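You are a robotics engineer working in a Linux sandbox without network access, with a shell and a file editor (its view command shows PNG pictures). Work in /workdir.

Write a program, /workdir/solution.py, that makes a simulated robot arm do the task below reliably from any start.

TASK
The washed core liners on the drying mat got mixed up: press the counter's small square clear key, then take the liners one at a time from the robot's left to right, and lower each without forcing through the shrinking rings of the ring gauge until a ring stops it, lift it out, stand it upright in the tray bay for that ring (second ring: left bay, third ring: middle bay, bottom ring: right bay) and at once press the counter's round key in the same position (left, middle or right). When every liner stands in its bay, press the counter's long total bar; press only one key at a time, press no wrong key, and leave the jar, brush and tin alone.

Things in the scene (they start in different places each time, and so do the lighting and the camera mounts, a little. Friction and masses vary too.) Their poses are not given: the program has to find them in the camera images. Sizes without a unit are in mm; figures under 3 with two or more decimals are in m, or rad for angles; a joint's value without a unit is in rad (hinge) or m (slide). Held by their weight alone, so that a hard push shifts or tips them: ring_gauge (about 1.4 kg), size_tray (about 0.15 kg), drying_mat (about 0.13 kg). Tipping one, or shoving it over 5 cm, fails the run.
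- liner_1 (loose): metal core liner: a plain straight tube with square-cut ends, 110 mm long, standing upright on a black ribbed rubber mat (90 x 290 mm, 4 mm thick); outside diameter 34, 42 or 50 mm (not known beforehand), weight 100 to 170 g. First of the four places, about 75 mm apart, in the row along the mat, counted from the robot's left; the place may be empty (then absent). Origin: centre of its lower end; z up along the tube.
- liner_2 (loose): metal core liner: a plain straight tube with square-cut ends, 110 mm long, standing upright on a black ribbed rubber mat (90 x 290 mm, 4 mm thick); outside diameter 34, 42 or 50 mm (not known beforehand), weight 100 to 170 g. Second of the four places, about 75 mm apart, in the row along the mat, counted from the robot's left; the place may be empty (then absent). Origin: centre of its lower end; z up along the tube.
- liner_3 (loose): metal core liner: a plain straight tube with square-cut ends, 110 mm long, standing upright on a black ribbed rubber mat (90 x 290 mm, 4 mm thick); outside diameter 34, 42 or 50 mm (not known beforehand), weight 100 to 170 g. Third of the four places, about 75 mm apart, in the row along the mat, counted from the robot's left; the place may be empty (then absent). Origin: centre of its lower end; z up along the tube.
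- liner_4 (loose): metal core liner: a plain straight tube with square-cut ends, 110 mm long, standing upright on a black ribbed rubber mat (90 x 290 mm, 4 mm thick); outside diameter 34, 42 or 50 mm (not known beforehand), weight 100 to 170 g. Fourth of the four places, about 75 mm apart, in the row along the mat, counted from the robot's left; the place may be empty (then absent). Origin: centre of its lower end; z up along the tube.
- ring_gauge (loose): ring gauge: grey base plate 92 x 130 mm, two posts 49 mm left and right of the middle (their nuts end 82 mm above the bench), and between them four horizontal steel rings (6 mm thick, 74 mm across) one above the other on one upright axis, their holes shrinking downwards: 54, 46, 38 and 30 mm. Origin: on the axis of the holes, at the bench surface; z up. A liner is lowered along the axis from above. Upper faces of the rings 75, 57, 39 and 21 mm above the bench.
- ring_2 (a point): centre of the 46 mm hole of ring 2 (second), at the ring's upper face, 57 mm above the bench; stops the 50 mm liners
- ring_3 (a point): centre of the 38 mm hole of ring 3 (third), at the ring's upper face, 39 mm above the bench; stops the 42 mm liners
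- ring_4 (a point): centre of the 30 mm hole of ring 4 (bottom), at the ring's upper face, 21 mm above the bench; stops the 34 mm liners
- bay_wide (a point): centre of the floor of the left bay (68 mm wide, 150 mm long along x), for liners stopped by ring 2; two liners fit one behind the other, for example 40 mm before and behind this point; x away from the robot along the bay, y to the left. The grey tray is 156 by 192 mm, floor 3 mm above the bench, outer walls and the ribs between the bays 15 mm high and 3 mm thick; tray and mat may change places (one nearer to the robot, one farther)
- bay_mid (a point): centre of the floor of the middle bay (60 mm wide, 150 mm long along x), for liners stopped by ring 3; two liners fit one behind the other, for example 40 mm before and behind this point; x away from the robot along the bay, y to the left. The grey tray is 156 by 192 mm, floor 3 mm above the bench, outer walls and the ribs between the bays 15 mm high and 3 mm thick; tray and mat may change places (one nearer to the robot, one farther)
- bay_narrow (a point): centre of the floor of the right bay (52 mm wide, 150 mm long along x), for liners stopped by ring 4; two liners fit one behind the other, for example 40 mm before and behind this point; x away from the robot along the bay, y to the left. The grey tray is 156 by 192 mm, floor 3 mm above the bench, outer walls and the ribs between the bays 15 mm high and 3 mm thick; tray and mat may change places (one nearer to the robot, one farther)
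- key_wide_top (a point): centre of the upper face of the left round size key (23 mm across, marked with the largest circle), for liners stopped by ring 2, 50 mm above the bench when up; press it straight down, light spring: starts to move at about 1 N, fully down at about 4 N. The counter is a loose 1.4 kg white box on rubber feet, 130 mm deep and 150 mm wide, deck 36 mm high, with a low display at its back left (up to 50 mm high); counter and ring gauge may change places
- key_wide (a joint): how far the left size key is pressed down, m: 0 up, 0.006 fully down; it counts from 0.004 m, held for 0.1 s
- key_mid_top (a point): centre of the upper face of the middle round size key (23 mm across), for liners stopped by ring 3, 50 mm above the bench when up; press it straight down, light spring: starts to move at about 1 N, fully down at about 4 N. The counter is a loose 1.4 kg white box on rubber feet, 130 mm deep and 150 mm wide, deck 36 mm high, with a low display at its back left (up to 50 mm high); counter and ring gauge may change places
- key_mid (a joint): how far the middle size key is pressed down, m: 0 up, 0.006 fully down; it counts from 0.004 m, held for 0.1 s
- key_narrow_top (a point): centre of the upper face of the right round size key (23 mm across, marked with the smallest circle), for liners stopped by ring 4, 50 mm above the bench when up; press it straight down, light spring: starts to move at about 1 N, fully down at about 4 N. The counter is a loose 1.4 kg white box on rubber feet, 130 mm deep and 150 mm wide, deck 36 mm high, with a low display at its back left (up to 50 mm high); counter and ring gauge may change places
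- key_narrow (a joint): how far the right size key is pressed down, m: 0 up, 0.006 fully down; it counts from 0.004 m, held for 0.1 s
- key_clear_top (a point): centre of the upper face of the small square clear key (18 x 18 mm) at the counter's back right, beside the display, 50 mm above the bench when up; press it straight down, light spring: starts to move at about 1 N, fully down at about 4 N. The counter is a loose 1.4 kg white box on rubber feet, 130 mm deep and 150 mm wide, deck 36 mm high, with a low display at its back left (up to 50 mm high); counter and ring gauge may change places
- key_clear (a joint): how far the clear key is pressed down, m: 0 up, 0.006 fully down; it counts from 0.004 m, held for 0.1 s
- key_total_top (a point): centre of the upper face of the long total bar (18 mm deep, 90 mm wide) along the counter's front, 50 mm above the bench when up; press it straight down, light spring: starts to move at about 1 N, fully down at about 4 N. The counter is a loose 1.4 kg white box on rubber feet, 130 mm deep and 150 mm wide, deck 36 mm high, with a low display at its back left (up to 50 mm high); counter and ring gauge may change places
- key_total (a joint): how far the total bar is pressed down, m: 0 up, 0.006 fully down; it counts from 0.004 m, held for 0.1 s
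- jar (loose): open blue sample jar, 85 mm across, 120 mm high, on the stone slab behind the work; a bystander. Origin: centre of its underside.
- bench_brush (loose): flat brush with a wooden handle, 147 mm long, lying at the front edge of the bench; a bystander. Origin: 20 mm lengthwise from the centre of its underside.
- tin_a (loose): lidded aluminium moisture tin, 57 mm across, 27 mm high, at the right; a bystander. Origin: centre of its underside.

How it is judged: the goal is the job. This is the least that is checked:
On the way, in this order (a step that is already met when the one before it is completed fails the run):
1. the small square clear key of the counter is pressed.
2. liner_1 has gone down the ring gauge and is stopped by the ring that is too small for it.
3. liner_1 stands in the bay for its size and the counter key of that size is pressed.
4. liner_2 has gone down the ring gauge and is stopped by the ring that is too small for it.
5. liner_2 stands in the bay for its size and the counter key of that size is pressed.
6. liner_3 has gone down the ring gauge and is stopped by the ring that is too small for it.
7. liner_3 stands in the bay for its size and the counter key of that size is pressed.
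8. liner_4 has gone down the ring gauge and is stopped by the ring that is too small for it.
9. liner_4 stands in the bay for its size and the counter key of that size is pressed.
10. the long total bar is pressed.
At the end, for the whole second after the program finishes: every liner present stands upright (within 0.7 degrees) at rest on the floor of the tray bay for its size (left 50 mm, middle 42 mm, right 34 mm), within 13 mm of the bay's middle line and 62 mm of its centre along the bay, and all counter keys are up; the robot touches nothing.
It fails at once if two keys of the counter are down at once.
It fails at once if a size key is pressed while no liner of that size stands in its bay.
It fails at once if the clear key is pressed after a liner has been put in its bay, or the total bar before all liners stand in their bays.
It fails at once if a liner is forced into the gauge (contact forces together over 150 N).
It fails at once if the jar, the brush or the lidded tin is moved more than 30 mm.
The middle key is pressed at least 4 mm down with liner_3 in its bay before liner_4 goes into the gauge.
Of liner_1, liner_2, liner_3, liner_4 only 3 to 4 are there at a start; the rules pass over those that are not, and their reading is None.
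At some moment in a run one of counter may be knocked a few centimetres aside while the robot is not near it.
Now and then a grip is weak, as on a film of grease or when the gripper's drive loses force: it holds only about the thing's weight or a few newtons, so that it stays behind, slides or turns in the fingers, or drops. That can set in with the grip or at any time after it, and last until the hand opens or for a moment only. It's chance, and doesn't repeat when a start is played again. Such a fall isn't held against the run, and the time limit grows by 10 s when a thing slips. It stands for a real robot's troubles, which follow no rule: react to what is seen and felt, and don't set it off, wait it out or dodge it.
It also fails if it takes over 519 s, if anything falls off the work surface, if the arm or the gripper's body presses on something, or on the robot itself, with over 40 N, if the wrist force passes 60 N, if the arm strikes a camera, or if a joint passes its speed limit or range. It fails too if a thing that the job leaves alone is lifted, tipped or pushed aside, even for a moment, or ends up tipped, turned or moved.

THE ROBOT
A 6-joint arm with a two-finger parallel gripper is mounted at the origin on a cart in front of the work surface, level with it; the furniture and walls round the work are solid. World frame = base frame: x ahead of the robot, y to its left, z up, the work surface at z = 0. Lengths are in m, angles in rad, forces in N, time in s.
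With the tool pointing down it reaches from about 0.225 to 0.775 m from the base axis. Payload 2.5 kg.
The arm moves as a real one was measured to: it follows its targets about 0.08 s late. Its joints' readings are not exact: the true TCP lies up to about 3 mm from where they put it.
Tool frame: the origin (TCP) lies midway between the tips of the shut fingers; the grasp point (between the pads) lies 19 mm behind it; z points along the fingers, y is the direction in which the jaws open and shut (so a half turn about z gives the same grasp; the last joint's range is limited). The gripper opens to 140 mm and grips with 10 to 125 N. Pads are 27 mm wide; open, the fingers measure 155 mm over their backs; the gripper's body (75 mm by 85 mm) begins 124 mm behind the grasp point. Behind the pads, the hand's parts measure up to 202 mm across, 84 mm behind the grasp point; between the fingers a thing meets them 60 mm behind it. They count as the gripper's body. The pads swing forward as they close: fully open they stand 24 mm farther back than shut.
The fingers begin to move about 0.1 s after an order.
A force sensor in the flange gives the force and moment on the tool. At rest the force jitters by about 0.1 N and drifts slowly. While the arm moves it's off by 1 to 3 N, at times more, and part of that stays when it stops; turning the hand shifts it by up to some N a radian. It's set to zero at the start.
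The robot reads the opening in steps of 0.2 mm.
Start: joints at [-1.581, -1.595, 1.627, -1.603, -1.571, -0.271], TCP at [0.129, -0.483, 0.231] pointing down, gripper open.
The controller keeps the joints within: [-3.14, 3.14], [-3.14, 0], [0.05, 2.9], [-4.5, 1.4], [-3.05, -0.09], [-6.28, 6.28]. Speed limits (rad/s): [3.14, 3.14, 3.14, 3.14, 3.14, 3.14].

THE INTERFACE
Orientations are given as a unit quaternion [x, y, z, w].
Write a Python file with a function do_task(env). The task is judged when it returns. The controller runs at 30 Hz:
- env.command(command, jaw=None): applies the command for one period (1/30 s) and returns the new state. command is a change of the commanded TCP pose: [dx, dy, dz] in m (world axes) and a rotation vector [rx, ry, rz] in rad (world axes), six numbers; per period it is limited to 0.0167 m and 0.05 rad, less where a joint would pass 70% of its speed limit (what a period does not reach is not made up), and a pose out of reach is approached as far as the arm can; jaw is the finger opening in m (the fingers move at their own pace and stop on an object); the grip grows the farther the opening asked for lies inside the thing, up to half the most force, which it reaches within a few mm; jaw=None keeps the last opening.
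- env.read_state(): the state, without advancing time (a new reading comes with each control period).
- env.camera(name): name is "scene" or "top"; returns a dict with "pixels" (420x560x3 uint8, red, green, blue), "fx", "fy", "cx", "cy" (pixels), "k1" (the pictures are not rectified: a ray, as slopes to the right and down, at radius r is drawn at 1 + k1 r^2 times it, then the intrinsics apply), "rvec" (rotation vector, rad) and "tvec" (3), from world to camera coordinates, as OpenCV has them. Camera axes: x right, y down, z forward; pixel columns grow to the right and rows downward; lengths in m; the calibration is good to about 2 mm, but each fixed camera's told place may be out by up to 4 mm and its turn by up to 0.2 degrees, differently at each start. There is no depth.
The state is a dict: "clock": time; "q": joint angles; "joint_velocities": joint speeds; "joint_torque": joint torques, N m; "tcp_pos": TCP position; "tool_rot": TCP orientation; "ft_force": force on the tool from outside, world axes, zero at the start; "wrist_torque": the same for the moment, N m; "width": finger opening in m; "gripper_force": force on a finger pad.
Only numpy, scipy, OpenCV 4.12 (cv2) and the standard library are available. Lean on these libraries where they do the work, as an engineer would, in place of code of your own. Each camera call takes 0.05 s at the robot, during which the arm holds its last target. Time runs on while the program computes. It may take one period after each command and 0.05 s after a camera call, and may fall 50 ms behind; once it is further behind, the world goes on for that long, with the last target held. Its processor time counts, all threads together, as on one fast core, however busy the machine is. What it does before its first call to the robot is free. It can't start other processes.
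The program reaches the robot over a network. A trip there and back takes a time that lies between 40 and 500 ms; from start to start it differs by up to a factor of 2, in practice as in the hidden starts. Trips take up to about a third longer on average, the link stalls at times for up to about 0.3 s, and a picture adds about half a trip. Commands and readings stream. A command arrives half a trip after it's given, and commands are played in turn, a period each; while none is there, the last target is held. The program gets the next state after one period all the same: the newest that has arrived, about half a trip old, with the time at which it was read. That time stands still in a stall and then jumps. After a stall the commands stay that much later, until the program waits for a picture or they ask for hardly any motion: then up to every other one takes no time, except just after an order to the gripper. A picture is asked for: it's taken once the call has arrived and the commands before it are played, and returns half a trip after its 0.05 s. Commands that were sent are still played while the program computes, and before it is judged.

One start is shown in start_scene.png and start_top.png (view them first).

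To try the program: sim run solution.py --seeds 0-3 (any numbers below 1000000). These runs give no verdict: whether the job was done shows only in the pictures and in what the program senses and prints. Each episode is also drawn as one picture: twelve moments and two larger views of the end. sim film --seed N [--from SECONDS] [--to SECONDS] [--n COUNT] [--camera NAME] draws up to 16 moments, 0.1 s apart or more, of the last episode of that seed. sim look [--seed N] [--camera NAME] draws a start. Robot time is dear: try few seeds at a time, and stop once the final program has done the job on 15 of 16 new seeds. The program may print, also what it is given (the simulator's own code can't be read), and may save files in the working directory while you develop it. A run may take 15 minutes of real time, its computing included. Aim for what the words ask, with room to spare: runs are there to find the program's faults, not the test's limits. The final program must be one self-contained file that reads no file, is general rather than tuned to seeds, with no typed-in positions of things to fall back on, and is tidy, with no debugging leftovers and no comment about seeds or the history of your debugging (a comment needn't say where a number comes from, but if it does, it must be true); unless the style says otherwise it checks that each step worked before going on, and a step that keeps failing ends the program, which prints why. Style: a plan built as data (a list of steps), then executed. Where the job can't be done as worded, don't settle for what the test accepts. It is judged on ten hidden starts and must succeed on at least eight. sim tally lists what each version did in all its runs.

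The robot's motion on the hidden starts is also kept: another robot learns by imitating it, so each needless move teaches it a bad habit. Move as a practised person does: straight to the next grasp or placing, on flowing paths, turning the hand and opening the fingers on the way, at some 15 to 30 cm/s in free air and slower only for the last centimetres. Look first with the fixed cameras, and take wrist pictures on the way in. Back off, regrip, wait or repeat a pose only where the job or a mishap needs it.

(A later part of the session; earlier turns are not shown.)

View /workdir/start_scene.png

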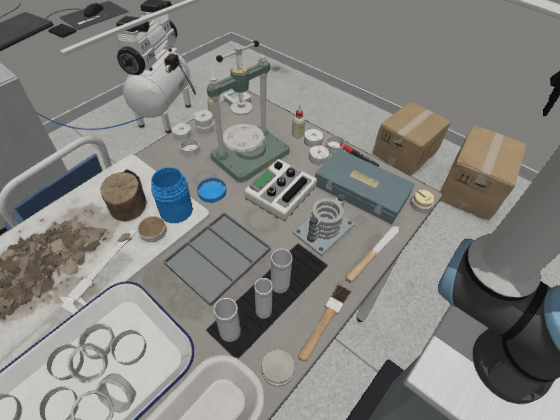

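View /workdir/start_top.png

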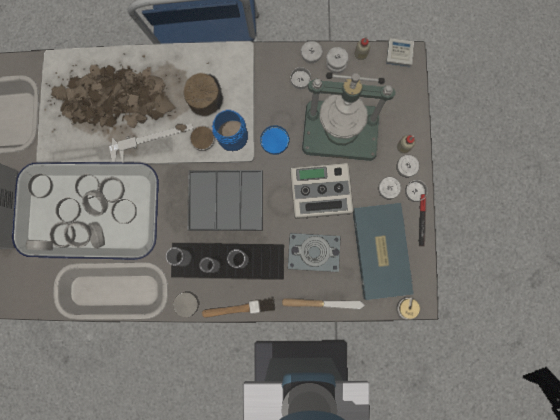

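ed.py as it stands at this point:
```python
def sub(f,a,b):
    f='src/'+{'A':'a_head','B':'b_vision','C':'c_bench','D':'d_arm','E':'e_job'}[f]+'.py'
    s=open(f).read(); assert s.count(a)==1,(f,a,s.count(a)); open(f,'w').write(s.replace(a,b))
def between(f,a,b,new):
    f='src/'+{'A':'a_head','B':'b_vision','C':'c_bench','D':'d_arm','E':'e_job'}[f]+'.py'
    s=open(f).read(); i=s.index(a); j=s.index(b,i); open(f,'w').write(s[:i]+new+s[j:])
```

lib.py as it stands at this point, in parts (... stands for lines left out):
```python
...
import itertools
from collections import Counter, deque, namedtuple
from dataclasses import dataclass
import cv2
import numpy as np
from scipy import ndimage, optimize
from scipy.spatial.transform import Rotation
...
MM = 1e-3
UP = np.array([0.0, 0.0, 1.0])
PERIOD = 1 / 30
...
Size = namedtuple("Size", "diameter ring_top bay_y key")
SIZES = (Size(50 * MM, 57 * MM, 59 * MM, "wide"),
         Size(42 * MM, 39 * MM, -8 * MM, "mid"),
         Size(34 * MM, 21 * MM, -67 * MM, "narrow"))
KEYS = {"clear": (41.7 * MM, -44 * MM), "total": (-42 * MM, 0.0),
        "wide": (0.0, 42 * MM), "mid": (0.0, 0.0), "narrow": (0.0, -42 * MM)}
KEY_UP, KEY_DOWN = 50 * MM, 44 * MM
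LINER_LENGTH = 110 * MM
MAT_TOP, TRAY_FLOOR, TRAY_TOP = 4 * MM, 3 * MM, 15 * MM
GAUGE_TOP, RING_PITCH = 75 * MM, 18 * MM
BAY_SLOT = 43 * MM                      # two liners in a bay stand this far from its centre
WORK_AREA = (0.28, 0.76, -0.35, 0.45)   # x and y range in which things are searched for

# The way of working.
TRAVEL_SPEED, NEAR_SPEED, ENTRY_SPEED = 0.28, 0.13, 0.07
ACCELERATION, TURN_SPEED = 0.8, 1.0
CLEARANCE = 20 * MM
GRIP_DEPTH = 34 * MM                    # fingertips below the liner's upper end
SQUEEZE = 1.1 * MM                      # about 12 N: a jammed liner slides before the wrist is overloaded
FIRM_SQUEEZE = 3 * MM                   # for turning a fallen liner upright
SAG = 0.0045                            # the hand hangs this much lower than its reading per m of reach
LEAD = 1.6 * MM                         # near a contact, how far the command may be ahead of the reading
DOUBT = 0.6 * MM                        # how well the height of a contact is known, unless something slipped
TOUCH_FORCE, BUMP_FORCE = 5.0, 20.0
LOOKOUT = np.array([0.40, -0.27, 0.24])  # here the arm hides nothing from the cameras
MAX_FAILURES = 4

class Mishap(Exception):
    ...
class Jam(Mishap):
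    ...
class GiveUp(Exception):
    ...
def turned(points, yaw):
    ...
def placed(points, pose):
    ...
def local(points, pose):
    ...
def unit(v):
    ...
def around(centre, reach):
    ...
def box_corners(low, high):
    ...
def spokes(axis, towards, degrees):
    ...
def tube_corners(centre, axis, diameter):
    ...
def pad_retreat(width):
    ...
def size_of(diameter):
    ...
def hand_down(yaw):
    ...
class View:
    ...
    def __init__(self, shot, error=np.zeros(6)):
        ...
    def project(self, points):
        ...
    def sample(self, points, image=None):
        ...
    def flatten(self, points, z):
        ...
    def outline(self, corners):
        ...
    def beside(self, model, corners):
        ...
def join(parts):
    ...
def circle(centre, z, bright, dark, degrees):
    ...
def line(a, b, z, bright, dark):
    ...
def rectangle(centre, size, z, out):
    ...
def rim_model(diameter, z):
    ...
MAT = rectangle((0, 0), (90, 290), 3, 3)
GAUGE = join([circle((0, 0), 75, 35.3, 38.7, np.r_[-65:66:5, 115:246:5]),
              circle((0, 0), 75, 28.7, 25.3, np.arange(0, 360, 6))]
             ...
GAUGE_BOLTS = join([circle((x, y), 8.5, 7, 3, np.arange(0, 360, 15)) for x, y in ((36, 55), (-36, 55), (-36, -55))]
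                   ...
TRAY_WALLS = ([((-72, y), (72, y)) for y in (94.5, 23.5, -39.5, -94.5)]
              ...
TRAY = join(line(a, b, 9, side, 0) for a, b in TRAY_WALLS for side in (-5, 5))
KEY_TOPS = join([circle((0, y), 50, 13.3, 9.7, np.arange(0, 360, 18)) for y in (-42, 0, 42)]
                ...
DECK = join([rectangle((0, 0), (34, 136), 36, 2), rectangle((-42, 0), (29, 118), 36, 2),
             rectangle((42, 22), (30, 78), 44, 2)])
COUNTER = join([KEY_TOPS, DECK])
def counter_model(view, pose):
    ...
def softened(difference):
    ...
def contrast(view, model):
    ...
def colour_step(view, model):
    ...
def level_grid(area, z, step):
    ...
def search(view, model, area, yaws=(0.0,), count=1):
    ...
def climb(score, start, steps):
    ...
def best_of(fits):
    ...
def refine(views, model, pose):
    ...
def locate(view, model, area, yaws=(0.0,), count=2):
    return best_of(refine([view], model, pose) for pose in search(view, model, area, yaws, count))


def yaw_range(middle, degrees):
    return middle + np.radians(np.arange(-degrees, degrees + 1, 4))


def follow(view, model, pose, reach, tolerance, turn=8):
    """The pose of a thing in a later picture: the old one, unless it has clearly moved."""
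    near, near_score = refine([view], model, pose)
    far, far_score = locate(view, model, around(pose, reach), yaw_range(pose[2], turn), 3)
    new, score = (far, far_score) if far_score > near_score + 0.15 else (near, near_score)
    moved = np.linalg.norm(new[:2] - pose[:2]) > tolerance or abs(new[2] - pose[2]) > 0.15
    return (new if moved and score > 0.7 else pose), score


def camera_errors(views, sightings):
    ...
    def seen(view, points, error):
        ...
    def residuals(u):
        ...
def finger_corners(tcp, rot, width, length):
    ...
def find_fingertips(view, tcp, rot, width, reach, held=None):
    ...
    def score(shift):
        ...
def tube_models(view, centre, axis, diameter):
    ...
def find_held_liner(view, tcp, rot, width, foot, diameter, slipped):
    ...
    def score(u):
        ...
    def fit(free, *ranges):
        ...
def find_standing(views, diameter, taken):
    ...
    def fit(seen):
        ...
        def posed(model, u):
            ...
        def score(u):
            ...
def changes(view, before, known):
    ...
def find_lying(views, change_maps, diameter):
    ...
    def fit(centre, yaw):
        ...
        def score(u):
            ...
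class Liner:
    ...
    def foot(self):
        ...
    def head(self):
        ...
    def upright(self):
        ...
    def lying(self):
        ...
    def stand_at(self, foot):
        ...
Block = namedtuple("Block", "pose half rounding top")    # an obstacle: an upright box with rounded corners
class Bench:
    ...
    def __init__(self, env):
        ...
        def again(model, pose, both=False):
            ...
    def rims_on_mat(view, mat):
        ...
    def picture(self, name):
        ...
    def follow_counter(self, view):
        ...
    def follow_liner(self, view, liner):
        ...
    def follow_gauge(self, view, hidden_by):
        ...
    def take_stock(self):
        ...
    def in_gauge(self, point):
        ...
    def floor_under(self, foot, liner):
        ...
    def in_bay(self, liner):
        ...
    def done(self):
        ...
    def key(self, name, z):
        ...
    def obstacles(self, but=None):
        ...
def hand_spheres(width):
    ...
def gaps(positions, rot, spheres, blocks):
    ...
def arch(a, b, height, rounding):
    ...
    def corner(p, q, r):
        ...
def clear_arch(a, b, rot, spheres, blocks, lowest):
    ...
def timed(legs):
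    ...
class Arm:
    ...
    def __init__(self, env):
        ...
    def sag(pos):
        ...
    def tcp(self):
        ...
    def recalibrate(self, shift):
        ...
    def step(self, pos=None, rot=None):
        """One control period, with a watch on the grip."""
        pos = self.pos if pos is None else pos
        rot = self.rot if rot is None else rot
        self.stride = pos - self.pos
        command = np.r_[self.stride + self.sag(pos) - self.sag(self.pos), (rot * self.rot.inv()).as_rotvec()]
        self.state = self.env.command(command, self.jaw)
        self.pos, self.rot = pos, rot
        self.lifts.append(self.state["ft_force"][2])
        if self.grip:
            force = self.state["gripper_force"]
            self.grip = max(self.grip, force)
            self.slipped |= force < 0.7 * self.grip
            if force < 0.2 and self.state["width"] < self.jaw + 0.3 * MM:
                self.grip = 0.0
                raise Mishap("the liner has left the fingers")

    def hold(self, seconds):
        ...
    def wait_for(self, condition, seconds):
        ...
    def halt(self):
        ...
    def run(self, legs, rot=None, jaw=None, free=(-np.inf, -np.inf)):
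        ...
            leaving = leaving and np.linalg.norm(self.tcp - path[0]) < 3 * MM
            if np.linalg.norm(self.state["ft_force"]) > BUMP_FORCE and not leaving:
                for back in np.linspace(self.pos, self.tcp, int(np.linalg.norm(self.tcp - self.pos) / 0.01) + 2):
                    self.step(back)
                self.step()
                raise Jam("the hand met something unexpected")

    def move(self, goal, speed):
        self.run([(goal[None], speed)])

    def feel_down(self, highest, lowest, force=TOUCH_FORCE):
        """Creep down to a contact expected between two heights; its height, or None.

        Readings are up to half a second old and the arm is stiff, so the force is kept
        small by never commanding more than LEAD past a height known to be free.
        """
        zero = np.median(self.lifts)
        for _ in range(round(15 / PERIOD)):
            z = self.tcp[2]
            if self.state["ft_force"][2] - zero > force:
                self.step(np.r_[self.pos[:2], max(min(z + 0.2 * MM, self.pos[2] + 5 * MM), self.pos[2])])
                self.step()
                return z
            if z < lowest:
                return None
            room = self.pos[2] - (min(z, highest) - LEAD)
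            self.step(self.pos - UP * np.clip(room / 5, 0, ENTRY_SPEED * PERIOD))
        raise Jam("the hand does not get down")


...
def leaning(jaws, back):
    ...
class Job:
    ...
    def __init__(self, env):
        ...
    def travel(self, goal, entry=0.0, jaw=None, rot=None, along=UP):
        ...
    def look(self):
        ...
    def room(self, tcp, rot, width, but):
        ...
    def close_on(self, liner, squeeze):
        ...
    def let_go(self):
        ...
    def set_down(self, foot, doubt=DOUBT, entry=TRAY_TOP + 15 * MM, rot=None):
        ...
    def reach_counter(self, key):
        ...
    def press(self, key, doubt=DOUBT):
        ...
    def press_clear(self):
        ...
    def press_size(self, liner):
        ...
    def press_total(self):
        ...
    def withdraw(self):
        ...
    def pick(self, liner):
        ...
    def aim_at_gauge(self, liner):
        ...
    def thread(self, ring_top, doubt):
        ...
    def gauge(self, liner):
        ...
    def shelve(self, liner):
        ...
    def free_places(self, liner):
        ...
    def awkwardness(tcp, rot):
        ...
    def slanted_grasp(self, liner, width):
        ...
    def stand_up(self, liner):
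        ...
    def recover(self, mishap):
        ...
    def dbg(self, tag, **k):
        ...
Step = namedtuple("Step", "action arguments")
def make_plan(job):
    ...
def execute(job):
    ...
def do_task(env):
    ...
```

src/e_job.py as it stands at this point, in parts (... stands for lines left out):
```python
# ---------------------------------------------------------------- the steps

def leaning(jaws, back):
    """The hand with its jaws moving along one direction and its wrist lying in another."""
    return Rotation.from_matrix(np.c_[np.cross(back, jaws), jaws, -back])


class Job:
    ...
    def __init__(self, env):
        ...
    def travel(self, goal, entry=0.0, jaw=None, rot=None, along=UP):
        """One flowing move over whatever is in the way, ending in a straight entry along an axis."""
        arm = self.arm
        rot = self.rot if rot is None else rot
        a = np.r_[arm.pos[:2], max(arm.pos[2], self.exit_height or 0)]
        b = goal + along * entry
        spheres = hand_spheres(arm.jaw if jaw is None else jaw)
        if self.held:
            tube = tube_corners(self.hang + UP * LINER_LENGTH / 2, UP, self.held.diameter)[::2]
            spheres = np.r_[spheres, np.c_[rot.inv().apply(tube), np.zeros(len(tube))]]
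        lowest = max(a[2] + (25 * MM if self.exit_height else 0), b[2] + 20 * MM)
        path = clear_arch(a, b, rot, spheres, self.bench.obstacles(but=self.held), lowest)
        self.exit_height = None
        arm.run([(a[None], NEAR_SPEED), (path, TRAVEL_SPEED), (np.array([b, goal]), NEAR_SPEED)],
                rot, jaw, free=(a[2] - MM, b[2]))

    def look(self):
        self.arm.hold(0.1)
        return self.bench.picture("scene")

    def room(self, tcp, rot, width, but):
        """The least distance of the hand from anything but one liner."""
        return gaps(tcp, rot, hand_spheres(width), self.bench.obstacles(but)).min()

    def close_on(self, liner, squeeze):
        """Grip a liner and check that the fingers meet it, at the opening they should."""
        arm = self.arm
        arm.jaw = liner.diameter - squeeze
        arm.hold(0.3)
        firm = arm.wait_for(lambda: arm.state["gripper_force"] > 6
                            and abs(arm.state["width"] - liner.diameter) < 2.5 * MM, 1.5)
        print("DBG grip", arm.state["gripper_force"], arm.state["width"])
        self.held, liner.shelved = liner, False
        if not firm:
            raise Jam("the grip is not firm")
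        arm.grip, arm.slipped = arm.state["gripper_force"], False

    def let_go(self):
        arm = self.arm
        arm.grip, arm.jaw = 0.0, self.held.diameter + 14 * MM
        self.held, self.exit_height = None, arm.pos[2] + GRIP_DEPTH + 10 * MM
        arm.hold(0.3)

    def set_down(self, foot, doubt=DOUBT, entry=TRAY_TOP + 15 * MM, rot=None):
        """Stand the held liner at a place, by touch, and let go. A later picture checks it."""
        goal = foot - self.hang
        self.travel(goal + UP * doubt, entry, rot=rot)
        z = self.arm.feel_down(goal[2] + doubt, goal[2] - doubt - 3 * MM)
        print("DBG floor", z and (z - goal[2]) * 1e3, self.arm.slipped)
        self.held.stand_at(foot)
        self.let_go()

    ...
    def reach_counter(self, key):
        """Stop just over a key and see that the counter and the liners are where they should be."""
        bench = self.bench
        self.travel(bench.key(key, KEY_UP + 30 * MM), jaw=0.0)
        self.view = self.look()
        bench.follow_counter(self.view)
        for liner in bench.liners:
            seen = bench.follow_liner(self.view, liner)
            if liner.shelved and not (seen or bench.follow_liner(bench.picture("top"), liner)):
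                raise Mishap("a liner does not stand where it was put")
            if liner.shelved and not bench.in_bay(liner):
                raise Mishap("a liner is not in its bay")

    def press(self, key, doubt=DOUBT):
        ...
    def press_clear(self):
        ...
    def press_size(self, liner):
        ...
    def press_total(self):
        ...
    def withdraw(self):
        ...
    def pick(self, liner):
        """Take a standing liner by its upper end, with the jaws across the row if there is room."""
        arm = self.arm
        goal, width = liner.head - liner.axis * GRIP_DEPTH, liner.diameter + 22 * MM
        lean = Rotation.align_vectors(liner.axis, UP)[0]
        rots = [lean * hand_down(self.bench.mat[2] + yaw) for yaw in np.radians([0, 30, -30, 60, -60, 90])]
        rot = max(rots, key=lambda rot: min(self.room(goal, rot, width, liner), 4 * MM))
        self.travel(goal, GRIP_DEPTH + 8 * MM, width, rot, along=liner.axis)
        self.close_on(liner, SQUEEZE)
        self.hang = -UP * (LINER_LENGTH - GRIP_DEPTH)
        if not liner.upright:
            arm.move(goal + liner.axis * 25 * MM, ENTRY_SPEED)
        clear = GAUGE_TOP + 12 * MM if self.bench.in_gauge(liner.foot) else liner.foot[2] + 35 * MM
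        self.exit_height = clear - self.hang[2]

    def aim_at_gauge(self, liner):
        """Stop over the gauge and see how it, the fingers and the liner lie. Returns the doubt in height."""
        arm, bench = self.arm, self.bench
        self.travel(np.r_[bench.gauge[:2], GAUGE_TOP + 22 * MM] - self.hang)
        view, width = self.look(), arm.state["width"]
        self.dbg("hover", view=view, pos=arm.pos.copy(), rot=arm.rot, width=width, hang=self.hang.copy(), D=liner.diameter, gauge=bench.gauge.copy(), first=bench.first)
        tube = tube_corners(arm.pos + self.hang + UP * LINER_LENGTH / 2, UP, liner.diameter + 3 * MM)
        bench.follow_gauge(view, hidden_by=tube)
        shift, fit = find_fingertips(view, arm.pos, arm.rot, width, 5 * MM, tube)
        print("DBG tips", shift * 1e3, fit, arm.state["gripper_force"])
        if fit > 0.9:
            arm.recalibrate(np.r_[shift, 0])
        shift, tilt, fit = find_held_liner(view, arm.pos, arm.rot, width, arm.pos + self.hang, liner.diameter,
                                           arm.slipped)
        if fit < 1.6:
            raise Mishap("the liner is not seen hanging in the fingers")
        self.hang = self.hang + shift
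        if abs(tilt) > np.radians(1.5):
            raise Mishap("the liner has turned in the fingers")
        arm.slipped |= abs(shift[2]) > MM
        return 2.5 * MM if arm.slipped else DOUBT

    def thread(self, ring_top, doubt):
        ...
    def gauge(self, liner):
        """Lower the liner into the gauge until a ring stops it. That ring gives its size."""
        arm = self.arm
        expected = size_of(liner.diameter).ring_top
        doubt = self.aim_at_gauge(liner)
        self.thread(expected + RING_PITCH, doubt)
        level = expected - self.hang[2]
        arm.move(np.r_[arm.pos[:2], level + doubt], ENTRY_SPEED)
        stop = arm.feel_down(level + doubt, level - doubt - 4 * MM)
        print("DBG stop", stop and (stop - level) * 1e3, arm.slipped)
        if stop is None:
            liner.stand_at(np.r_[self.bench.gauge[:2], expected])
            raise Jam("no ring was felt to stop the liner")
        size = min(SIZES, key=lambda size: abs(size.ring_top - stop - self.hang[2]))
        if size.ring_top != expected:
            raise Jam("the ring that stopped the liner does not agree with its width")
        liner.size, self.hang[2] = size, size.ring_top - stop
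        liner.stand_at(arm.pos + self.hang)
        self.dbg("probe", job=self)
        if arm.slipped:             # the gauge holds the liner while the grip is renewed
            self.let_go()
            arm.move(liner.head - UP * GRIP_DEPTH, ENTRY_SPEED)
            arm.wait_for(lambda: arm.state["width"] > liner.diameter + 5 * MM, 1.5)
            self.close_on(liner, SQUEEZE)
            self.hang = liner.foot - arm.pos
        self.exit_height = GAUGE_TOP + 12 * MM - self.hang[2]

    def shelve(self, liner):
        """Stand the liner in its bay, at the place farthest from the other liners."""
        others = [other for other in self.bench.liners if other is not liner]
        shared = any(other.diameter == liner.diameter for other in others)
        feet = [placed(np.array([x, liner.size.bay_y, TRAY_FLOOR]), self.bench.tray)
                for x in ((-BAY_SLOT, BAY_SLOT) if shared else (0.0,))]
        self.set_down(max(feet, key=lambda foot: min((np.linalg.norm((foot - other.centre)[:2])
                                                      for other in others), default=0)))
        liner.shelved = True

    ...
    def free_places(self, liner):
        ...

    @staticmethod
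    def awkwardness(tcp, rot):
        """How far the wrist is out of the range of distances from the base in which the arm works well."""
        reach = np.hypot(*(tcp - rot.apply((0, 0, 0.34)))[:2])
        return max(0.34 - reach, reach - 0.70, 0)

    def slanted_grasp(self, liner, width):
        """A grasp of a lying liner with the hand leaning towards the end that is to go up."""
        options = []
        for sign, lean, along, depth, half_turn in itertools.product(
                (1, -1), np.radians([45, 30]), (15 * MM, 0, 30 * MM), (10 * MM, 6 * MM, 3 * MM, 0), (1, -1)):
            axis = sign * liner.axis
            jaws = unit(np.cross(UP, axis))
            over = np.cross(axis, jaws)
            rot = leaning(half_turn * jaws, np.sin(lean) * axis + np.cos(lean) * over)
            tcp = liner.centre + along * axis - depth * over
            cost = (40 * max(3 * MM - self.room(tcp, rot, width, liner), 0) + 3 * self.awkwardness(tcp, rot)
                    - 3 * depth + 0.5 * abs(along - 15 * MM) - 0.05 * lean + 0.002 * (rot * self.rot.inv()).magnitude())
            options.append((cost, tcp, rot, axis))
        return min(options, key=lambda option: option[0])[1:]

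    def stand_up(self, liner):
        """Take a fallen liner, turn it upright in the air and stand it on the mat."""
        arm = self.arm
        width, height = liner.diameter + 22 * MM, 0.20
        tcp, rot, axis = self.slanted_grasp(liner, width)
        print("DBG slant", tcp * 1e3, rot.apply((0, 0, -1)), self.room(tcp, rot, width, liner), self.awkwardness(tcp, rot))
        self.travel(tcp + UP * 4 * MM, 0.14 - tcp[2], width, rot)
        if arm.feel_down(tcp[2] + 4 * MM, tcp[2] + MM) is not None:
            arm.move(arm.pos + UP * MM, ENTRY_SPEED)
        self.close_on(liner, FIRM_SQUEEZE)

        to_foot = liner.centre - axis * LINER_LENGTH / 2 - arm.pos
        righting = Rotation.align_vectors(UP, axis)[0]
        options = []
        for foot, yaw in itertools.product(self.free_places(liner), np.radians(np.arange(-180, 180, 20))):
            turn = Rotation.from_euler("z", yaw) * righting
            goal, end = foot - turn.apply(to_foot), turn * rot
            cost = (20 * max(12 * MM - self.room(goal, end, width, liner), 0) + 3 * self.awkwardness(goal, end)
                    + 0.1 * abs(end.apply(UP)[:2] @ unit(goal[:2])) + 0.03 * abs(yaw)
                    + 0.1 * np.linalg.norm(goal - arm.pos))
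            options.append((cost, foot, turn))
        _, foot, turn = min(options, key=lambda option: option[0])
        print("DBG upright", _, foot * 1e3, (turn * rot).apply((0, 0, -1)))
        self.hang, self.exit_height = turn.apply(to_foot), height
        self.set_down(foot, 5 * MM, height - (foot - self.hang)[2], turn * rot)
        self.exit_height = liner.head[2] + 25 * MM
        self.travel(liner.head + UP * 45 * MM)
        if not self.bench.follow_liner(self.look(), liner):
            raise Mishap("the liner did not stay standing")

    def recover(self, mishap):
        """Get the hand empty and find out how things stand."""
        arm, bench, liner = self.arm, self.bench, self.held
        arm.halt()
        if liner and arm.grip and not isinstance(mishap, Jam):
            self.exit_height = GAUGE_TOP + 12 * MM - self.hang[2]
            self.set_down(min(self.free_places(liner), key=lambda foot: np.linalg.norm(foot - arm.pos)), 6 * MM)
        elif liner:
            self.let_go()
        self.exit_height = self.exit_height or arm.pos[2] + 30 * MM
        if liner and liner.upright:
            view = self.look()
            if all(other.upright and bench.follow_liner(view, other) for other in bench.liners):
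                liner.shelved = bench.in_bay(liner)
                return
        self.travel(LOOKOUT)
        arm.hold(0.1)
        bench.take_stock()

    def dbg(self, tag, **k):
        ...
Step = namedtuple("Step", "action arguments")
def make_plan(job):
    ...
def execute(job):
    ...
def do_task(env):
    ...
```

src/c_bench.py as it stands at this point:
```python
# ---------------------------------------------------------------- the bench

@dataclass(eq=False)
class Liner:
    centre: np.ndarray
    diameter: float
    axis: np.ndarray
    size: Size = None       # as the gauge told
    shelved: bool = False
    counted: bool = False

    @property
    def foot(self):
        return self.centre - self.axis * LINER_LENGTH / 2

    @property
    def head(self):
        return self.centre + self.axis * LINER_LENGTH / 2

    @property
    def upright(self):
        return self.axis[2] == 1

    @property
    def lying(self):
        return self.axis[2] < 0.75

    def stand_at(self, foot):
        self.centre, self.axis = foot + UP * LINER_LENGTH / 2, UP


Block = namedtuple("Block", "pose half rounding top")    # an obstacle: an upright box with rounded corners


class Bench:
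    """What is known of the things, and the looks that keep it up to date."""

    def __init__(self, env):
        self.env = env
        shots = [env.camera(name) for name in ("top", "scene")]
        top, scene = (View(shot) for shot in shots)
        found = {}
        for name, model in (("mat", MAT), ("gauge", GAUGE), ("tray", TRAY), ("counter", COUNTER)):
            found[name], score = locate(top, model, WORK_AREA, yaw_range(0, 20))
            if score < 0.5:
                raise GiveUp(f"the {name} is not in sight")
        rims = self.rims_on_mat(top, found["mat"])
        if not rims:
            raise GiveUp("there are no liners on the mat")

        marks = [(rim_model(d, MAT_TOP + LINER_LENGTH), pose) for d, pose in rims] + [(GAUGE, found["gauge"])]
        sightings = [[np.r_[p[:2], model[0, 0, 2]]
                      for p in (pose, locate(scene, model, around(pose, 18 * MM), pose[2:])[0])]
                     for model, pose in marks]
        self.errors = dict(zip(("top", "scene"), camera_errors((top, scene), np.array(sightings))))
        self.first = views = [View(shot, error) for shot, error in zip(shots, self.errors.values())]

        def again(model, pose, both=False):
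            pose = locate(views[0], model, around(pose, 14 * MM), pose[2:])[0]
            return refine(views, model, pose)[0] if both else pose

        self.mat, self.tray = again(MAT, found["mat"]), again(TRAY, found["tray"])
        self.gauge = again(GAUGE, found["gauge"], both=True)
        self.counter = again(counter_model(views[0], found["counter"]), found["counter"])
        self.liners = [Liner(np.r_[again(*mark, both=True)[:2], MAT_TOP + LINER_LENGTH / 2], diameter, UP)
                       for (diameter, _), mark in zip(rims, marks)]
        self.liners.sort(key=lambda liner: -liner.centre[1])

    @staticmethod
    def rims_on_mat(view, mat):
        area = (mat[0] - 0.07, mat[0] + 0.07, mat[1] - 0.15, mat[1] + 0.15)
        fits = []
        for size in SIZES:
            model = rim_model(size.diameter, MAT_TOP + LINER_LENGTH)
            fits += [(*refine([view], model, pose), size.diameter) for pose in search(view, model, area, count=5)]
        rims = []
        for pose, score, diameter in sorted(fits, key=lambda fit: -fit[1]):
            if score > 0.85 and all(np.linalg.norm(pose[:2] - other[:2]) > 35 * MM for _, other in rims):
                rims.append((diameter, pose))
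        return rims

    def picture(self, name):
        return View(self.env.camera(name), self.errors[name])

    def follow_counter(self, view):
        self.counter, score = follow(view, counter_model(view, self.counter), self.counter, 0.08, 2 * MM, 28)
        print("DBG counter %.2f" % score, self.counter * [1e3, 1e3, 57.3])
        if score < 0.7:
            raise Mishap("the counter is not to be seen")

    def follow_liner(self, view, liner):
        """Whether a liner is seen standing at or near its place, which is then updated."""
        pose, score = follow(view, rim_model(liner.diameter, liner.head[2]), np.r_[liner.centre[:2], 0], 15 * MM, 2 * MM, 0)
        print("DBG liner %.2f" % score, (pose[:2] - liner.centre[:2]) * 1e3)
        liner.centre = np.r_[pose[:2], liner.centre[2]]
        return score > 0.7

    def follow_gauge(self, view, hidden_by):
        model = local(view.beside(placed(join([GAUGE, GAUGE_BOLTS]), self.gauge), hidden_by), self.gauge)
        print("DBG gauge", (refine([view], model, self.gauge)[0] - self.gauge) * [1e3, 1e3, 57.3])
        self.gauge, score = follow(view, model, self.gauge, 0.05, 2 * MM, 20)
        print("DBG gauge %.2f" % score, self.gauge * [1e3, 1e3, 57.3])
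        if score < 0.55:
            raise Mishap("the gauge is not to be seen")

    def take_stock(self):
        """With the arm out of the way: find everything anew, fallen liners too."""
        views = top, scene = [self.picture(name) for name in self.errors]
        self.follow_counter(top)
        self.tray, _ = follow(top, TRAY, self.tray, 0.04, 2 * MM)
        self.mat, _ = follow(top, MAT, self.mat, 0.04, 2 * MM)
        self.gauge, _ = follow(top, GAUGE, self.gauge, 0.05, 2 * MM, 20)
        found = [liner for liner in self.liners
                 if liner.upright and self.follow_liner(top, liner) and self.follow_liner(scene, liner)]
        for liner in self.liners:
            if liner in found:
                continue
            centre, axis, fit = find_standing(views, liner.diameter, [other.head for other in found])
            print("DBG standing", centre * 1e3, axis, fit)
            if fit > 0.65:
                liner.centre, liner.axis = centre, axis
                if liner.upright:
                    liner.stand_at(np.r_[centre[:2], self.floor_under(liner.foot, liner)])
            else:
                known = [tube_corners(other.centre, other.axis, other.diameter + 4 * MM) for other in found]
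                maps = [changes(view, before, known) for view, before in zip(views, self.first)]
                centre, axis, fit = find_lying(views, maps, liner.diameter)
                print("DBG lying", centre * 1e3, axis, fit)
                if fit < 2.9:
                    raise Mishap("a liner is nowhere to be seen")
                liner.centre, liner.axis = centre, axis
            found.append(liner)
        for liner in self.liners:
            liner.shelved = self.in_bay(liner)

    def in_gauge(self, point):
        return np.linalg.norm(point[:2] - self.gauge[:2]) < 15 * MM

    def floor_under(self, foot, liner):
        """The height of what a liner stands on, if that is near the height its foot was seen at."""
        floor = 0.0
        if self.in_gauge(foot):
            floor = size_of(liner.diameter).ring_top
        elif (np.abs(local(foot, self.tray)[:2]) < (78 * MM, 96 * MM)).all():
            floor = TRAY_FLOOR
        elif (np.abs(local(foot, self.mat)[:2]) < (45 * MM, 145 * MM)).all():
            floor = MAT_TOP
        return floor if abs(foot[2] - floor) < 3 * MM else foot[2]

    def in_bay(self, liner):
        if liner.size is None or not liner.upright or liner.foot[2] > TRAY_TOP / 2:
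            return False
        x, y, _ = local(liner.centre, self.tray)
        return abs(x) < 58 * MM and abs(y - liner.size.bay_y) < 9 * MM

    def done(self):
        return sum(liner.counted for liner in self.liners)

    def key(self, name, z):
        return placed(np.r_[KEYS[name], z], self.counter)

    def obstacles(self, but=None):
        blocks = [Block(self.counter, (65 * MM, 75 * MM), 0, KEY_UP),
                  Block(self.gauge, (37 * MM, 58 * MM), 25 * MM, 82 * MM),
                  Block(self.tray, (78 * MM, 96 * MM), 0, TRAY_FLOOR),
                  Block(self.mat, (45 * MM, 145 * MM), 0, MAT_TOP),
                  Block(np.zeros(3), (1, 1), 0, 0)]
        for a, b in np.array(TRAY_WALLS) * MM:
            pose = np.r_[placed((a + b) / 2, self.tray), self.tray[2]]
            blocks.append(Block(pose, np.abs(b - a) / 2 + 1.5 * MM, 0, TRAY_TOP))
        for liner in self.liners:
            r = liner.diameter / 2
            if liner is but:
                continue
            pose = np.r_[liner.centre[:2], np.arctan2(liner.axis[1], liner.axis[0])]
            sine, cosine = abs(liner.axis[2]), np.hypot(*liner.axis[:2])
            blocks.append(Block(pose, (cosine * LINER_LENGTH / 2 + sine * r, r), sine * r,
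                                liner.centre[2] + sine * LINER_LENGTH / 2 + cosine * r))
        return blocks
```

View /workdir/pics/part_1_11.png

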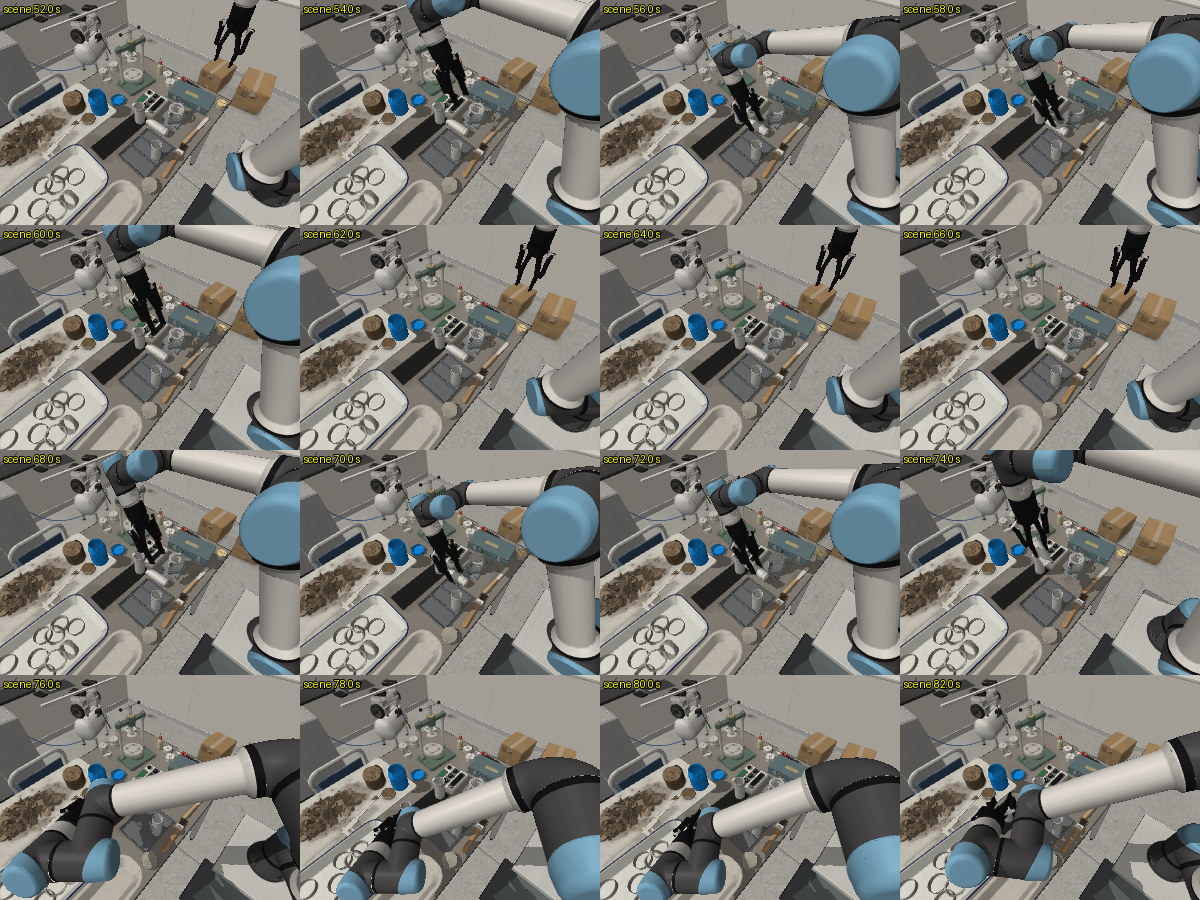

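```bash
cd /workdir; python3 - <<'E'
from ed import *
sub('D','''                self.step(np.r_[self.pos[:2], max(min(z + 0.2 * MM, self.pos[2] + 5 * MM), self.pos[2])])
                self.step()
                return z
''','''                if z > self.pos[2] + 2 * LEAD:      # met early, while the arm was still under way
                    self.wait_for(lambda: self.tcp[2] < self.pos[2] + 2 * LEAD, 0.5)
                    z = self.tcp[2]
                self.step(np.r_[self.pos[:2], z + 0.2 * MM])
                self.step()
                return z
''')
sub('D','self.slipped |= force < 0.7 * self.grip','self.slipped |= force < 0.72 * min(self.grip, GRIP_FORCE)')
sub('D','''    def move(self, goal''','''    def ease_grip(self):
        """Open the fingers a little if they hold harder than meant."""
        excess = self.state["gripper_force"] - GRIP_FORCE
        if excess > 2.5:
            self.jaw += excess / PAD_STIFFNESS

    def move(self, goal''')
sub('A','''SQUEEZE = 1.1 * MM                      # about 12 N: a jammed liner slides before the wrist is overloaded
FIRM_SQUEEZE = 3 * MM                   # for turning a fallen liner upright
''','''GRIP_FORCE = 12.5                       # light, so that a jammed liner slides before the wrist is overloaded
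FIRM_FORCE = 35.0                       # for turning a fallen liner upright
PAD_STIFFNESS = 11.5 / MM               # grip force per m that the opening asked for lies inside the thing
''')
between('E','    def close_on','    def set_down','''    def close_on(self, liner, force, width=None):
        """Grip a liner and check that the fingers meet it firmly, at the opening they should."""
        arm, width = self.arm, width or liner.diameter
        opening = arm.jaw
        for _ in range(2):
            arm.jaw = width - force / PAD_STIFFNESS
            arm.hold(0.3)
            if arm.wait_for(lambda: arm.state["gripper_force"] > 6 and abs(arm.state["width"] - width) < 3 * MM, 1.5):
                print("DBG grip", arm.state["gripper_force"], arm.state["width"])
                arm.grip, arm.slipped = arm.state["gripper_force"], False
                self.held, liner.shelved, self.bench.untouched = liner, False, False
                return
            arm.jaw = opening
            arm.wait_for(lambda: arm.state["width"] > opening - 2 * MM, 1.5)
        self.exit_height = arm.pos[2] + GRIP_DEPTH + 10 * MM
        raise Mishap("the fingers get no firm hold of the liner")

    def let_go(self):
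        arm = self.arm
        arm.grip, arm.jaw = 0.0, arm.jaw + 15 * MM
        self.held, self.exit_height = None, arm.pos[2] + GRIP_DEPTH + 10 * MM
        arm.hold(0.3)

''')
s=open('src/e_job.py').read().replace('FIRM_SQUEEZE','FIRM_FORCE').replace('liner, SQUEEZE','liner, GRIP_FORCE'); open('src/e_job.py','w').write(s)
sub('E','''        for liner in bench.liners:
            seen = bench.follow_liner(self.view, liner)
''','''        for liner in () if bench.untouched else bench.liners:
            seen = bench.follow_liner(self.view, liner)
''')
sub('C','''        self.liners.sort(key=lambda liner: -liner.centre[1])
''','''        self.liners.sort(key=lambda liner: -liner.centre[1])
        self.untouched = False      # whether no liner has been handled since stock was last taken
        if max(Counter(liner.diameter for liner in self.liners).values()) > 2:
            raise GiveUp("more than two liners are of one size, and a bay holds only two")
''')
sub('C','''            liner.shelved = self.in_bay(liner)
''','''            liner.shelved = self.in_bay(liner)
        self.untouched = True
''')
sub('C','''        return abs(x) < 58 * MM and abs(y - liner.size.bay_y) < 9 * MM
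''','''        return abs(y - liner.size.bay_y) < 11 * MM and any(abs(x - slot) < 13 * MM for slot in self.slots(liner))

    def slots(self, liner):
        """Where along its bay a liner may stand: in the middle, unless it has to share the bay."""
        shared = any(other.diameter == liner.diameter for other in self.liners if other is not liner)
        return (-BAY_SLOT, BAY_SLOT) if shared else (0.0,)
''')
between('E','        others = [other for other in self.bench.liners if other is not liner]\n        shared','        liner.shelved = True','''        bench = self.bench
        others = [other.centre[:2] for other in bench.liners if other is not liner]
        feet = [placed(np.array([x, liner.size.bay_y, TRAY_FLOOR]), bench.tray) for x in bench.slots(liner)]
        self.set_down(max(feet, key=lambda foot: min((np.linalg.norm(foot[:2] - p) for p in others), default=0)))
''')
sub('C','np.r_[liner.centre[:2], 0], 15 * MM, 2 * MM, 0)','np.r_[liner.centre[:2], 0], 25 * MM, 2 * MM, 0)')
sub('B','def follow(view, model, pose, reach, tolerance, turn=8):','def follow(view, model, pose, reach, turn=8, least=0.7):')
sub('B','> tolerance or','> 2 * MM or')
sub('B','moved and score > 0.7','moved and score > least')
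s=open('src/c_bench.py').read().replace('0.08, 2 * MM, 28','0.08, 28').replace('25 * MM, 2 * MM, 0','25 * MM, 0').replace('0.04, 2 * MM)','0.04)').replace('0.05, 2 * MM, 20)\n        found','0.05, 20)\n        found').replace('0.05, 2 * MM, 20)','0.05, 20, least=0.5)').replace('score < 0.55','score < 0.5'); open('src/c_bench.py','w').write(s)
sub('E','''        view, width = self.look(), arm.state["width"]
''','''        view, width = self.look(), arm.state["width"]
        arm.ease_grip()
''')
between('E','    def slanted_grasp','        to_foot =','''    def slanted_grasp(self, liner):
        """A grasp of a lying liner with the hand leaning towards the end that is to go up."""
        options = []
        for sign, lean, along, depth, play in itertools.product(
                (1, -1), np.radians([45, 30]), (15 * MM, 0, 30 * MM), (10 * MM, 6 * MM, 3 * MM, 0), (20 * MM, 10 * MM)):
            axis, width = sign * liner.axis, liner.diameter + play
            jaws = unit(np.cross(UP, axis))
            over = np.cross(axis, jaws)
            rot = self.nearer(jaws, np.sin(lean) * axis + np.cos(lean) * over)
            tcp = liner.centre + along * axis - depth * over
            cost = (40 * max(2 * MM - self.room(tcp, rot, width, liner), 0) + 3 * self.awkwardness(tcp, rot)
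                    - 3 * depth - play + 0.5 * abs(along - 15 * MM) - 0.05 * lean)
            options.append((cost, tcp, rot, width, axis))
        return min(options, key=lambda option: option[0])[1:]

    def sink_onto(self, tcp, rot, width):
        """Bring the open fingers down around a lying liner, the last bit by touch."""
        arm = self.arm
        self.travel(tcp + UP * 4 * MM, 0.14 - tcp[2], width, rot)
        if arm.feel_down(tcp[2] + 4 * MM, tcp[2]) is not None:
            arm.move(arm.pos + UP * 1.5 * MM, ENTRY_SPEED)

    def lift_out(self, liner):
        """Take a liner that lies too close to something by its two ends, and lay it on the mat."""
        arm, width = self.arm, LINER_LENGTH + 18 * MM
        rot = self.nearer(liner.axis, unit(UP - liner.axis * liner.axis[2]))
        grasp = liner.centre + UP * (3 * MM - pad_retreat(LINER_LENGTH))
        self.sink_onto(grasp, rot, width)
        self.close_on(liner, FIRM_FORCE, LINER_LENGTH)
        to_centre = rot.inv().apply(liner.centre - arm.pos)
        centres = [foot + UP * liner.diameter / 2 for foot in self.free_places(liner)]
        ends = [self.nearer(turned((1, 0, 0), self.bench.mat[2] + yaw), UP) for yaw in (0, np.pi / 2)]
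        others = [other.centre[:2] for other in self.bench.liners if other is not liner]
        centre, end = max(itertools.product(centres, ends), key=lambda option: (
            min(self.room(*option, width, liner), 8 * MM),
            min((np.linalg.norm(option[0][:2] - p) for p in others), default=0)))
        goal = centre - end.apply(to_centre)
        self.hang, self.exit_height = None, 0.16
        self.travel(goal + UP * 4 * MM, 0.16 - goal[2], rot=end)
        arm.feel_down(goal[2] + 4 * MM, goal[2] - 5 * MM)
        self.let_go()
        liner.centre, liner.axis = centre, end.apply((0, 1, 0))
        self.exit_height = 0.14

    def stand_up(self, liner):
        """Take a fallen liner, turn it upright in the air and stand it on the mat."""
        arm, height = self.arm, 0.20
        tcp, rot, width, axis = self.slanted_grasp(liner)
        print("DBG slant", tcp * 1e3, rot.apply((0, 0, -1)), width, self.room(tcp, rot, width, liner), self.awkwardness(tcp, rot))
        if self.room(tcp, rot, width, liner) < -3 * MM:
            self.lift_out(liner)
            tcp, rot, width, axis = self.slanted_grasp(liner)
        self.sink_onto(tcp, rot, width)
        self.close_on(liner, FIRM_FORCE)

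''')
between('E','def leaning','class Job','')
sub('E','''    @staticmethod
    def awkwardness''','''    def nearer(self, jaws, back):
        """The hand with its jaws along one direction and its wrist in another, the nearer way round."""
        rots = [Rotation.from_matrix(np.c_[np.cross(back, way), way, -back]) for way in (jaws, -jaws)]
        return min(rots, key=lambda rot: (rot * self.rot.inv()).magnitude())

    @staticmethod
    def awkwardness''')
sub('E','        if self.held:\n            tube','        if self.held and not self.held.lying:\n            tube')
sub('E','self.hang, self.exit_height = None, 0.16','self.exit_height = 0.16')
sub('E','if liner and arm.grip and not isinstance(mishap, Jam):','if liner and arm.grip and not liner.lying and not isinstance(mishap, Jam):')
E
cat src/[a-e]_*.py > lib.py; (cat lib.py src/z_dev.py; echo "PROBE=True") > dev.py; sim run dev.py --seeds 20-22 | grep -v -e 'DBG liner' -e 'DBG key' -e 'DBG counter' -e 'tight (0, 0) None' -e 'DBG gauge' -e 'DBG grip' -e 'DBG floor'
```

```text
seed 20: ran (109.97 s, 6.51 s of it while the program computed)
  peaks (forces smoothed over 0.04 s; joint_speed as a share of its limit): {'wrist_N': 20.15, 'joint_speed': 0.25}
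  printed:
    DBG calib [ 0.72 -5.01] -0.029238142980170245 2.009232997894287
    DBG tips [0.18 0.81] 2.4871678352355957 13.138879537582397
    DBG held [-0.03  2.12  0.    0.  ] 2.57 [0.4  1.64 0.59 0.  ] 2.59 [ -0.32  -0.64  -2.17 -11.75] 2.16 False
    DBG stop -0.19513823077703385 False
    PROBE [2.54 1.71 2.1  2.73] liner is off by -0.41356800981734443 0.31645042758725306
    DBG tips [-0.09 -0.3 ] 2.5187087059020996 12.753727734088898
    DBG held [-0.05  0.96  0.    0.  ] 2.64 [0.19 0.5  0.48 0.  ] 2.65 [0.24 0.45 0.5  0.16] 2.65 False
    DBG stop -0.17744805503017158 False
    PROBE [2.49 1.67 1.74 3.07] liner is off by -0.41433333571427866 0.6646281987806625
    DBG tips [0.16 0.05] 2.565258502960205 13.034100830554962
    DBG held [0.28 0.87 0.   0.  ] 2.70 [0.3  0.71 0.1  0.  ] 2.70 [ 0.39  0.73  0.11 -0.1 ] 2.70 False
    DBG stop -0.12226098107620542 False
    PROBE [2.15 2.01 1.88 3.12] liner is off by -0.07129458691468304 0.6188739864490881
    91.2 s, reach_counter: a liner does not stand where it was put
    DBG standing [571.11 190.21  59.79] [0. 0. 1.] 0.24905269
    DBG lying [356.99 171.28  57.92] [-0.98 -0.02 -0.22] 2.3001813888549805
    94.3 s, recover: a liner is nowhere to be seen
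    DBG standing [571.21 190.13  59.41] [0. 0. 1.] 0.26033616
    DBG lying [356.63 170.32  57.35] [-0.98 -0.   -0.18] 2.28132963180542
    98.2 s, recover: a liner is nowhere to be seen
    DBG standing [571.13 190.17  59.54] [0. 0. 1.] 0.26317808
    DBG lying [356.48 170.15  57.42] [-0.99  0.   -0.17] 2.2685317993164062
    102.0 s, recover: a liner is nowhere to be seen
    DBG standing [438.97  11.95 107.49] [ 0.41 -0.01  0.91] 0.2633202
    DBG lying [356.4  170.75  56.8 ] [-0.99  0.02 -0.17] 2.255682945251465
    105.9 s, recover: a liner is nowhere to be seen
    Stopped: recover keeps failing: a liner is nowhere to be seen
    rec/r015.pkl
seed 21: ran (136.99 s, 0.68 s of it while the program computed)
  peaks (forces smoothed over 0.04 s; joint_speed as a share of its limit): {'wrist_N': 25.36, 'joint_speed': 0.27}
  printed:
    DBG calib [4.26 0.13] -0.00864517058471459 2.1885693073272705
    DBG tips [ 0.19 -0.42] 2.430169105529785 12.61246383190155
    DBG held [0.2  1.12 0.   0.  ] 3.14 [0.28 1.03 0.05 0.  ] 3.14 [ 0.33  1.27 -0.23 -0.31] 3.17 False
    DBG stop -0.1309761875972898 False
    PROBE [1.84 2.38 2.07 2.85] liner is off by 0.26973344372527297 0.3912433389717562
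    DBG tips [0.13 0.07] 2.5289885997772217 12.209909409284592
    DBG held [0.46 1.36 0.   0.  ] 2.86 [-0.3   2.07 -0.76  0.  ] 2.84 [ 0.66  1.09  0.31 -0.07] 2.86 False
    DBG stop -0.11531578910867202 False
    PROBE [1.74 2.41 1.77 3.07] liner is off by 0.33388535165052025 0.6520811000120115
    DBG tips [-0.25  0.05] 2.403536081314087 12.56823644042015
    DBG held [0.03 0.87 0.   0.  ] 2.96 [0.34 0.43 0.55 0.  ] 2.96 [ 0.17  0.82  0.04 -0.39] 3.00 False
    DBG stop -0.09644437847529386 False
    PROBE [1.85 2.34 1.98 2.79] liner is off by 0.2488733102501417 0.4015887162158728
    DBG tips [-0.07  0.5 ] 2.4716010093688965 12.766193747520447
    DBG held [0.26 0.9  0.   0.  ] 2.62 [-0.46  1.76 -1.16  0.  ] 2.60 [0.35 0.66 0.26 0.18] 2.62 False
    DBG stop -0.07324858019755465 False
    PROBE [1.48 2.65 1.95 2.8 ] liner is off by 0.5837407246140347 0.4235262249145806
    Done. Liners from left to right: mid, narrow, mid, wide
    rec/r017.pkl
seed 22: ran (134.38 s, 0.55 s of it while the program computed)
  peaks (forces smoothed over 0.04 s; joint_speed as a share of its limit): {'wrist_N': 16.0, 'joint_speed': 0.23}
  printed:
    DBG calib [-1.07 -0.73] 0.03965286043510624 1.433367133140564
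    DBG tips [-0.06 -0.69] 2.0681846141815186 12.483139783143997
    DBG held [0.53 0.49 0.   0.  ] 2.32 [ 0.55  0.64 -0.1   0.  ] 2.32 [ 0.44  0.7  -0.21 -0.11] 2.31 False
    DBG stop -0.04043435540848628 False
    PROBE [1.89 2.38 2.56 2.21] liner is off by 0.2477789991185142 -0.17461836364145866
    DBG tips [ 0.1  -0.18] 2.0726938247680664 12.043406814336777
    DBG held [0.46 0.66 0.   0.  ] 2.39 [0.43 0.64 0.   0.  ] 2.38 [ 0.22  0.94 -0.34  0.11] 2.39 False
    DBG stop -0.03227504162954531 False
    PROBE [2.13 2.14 2.51 2.31] liner is off by 0.008011193376150638 -0.1022428013146246
    DBG tips [-0.17 -0.08] 2.0654404163360596 12.412734925746918
    DBG held [0.13 0.43 0.   0.  ] 2.43 [0.26 0.19 0.18 0.  ] 2.43 [ 0.41  0.04  0.47 -0.19] 2.44 False
    DBG stop -0.0264575850074944 False
    PROBE [2.31 1.93 2.6  1.99] liner is off by -0.19016706877689193 -0.30384173013916016
    DBG tips [0.07 0.11] 2.1102802753448486 12.620429992675781
    DBG held [0.44 0.5  0.   0.  ] 2.35 [ 0.41  0.57 -0.01  0.  ] 2.35 [ 0.47  0.66 -0.2  -0.01] 2.35 False
    DBG stop -0.023345358575010966 False
    PROBE [2.03 2.17 2.45 2.31] liner is off by 0.06571026304139083 -0.066846896009505
    Done. Liners from left to right: mid, narrow, mid, wide
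    rec/r016.pkl
seed 20 drawn, picture: /workdir/pics/film_35_20.png
seed 21 drawn, picture: /workdir/pics/film_35_21.png
seed 22 drawn, picture: /workdir/pics/film_35_22.png
3 run
```

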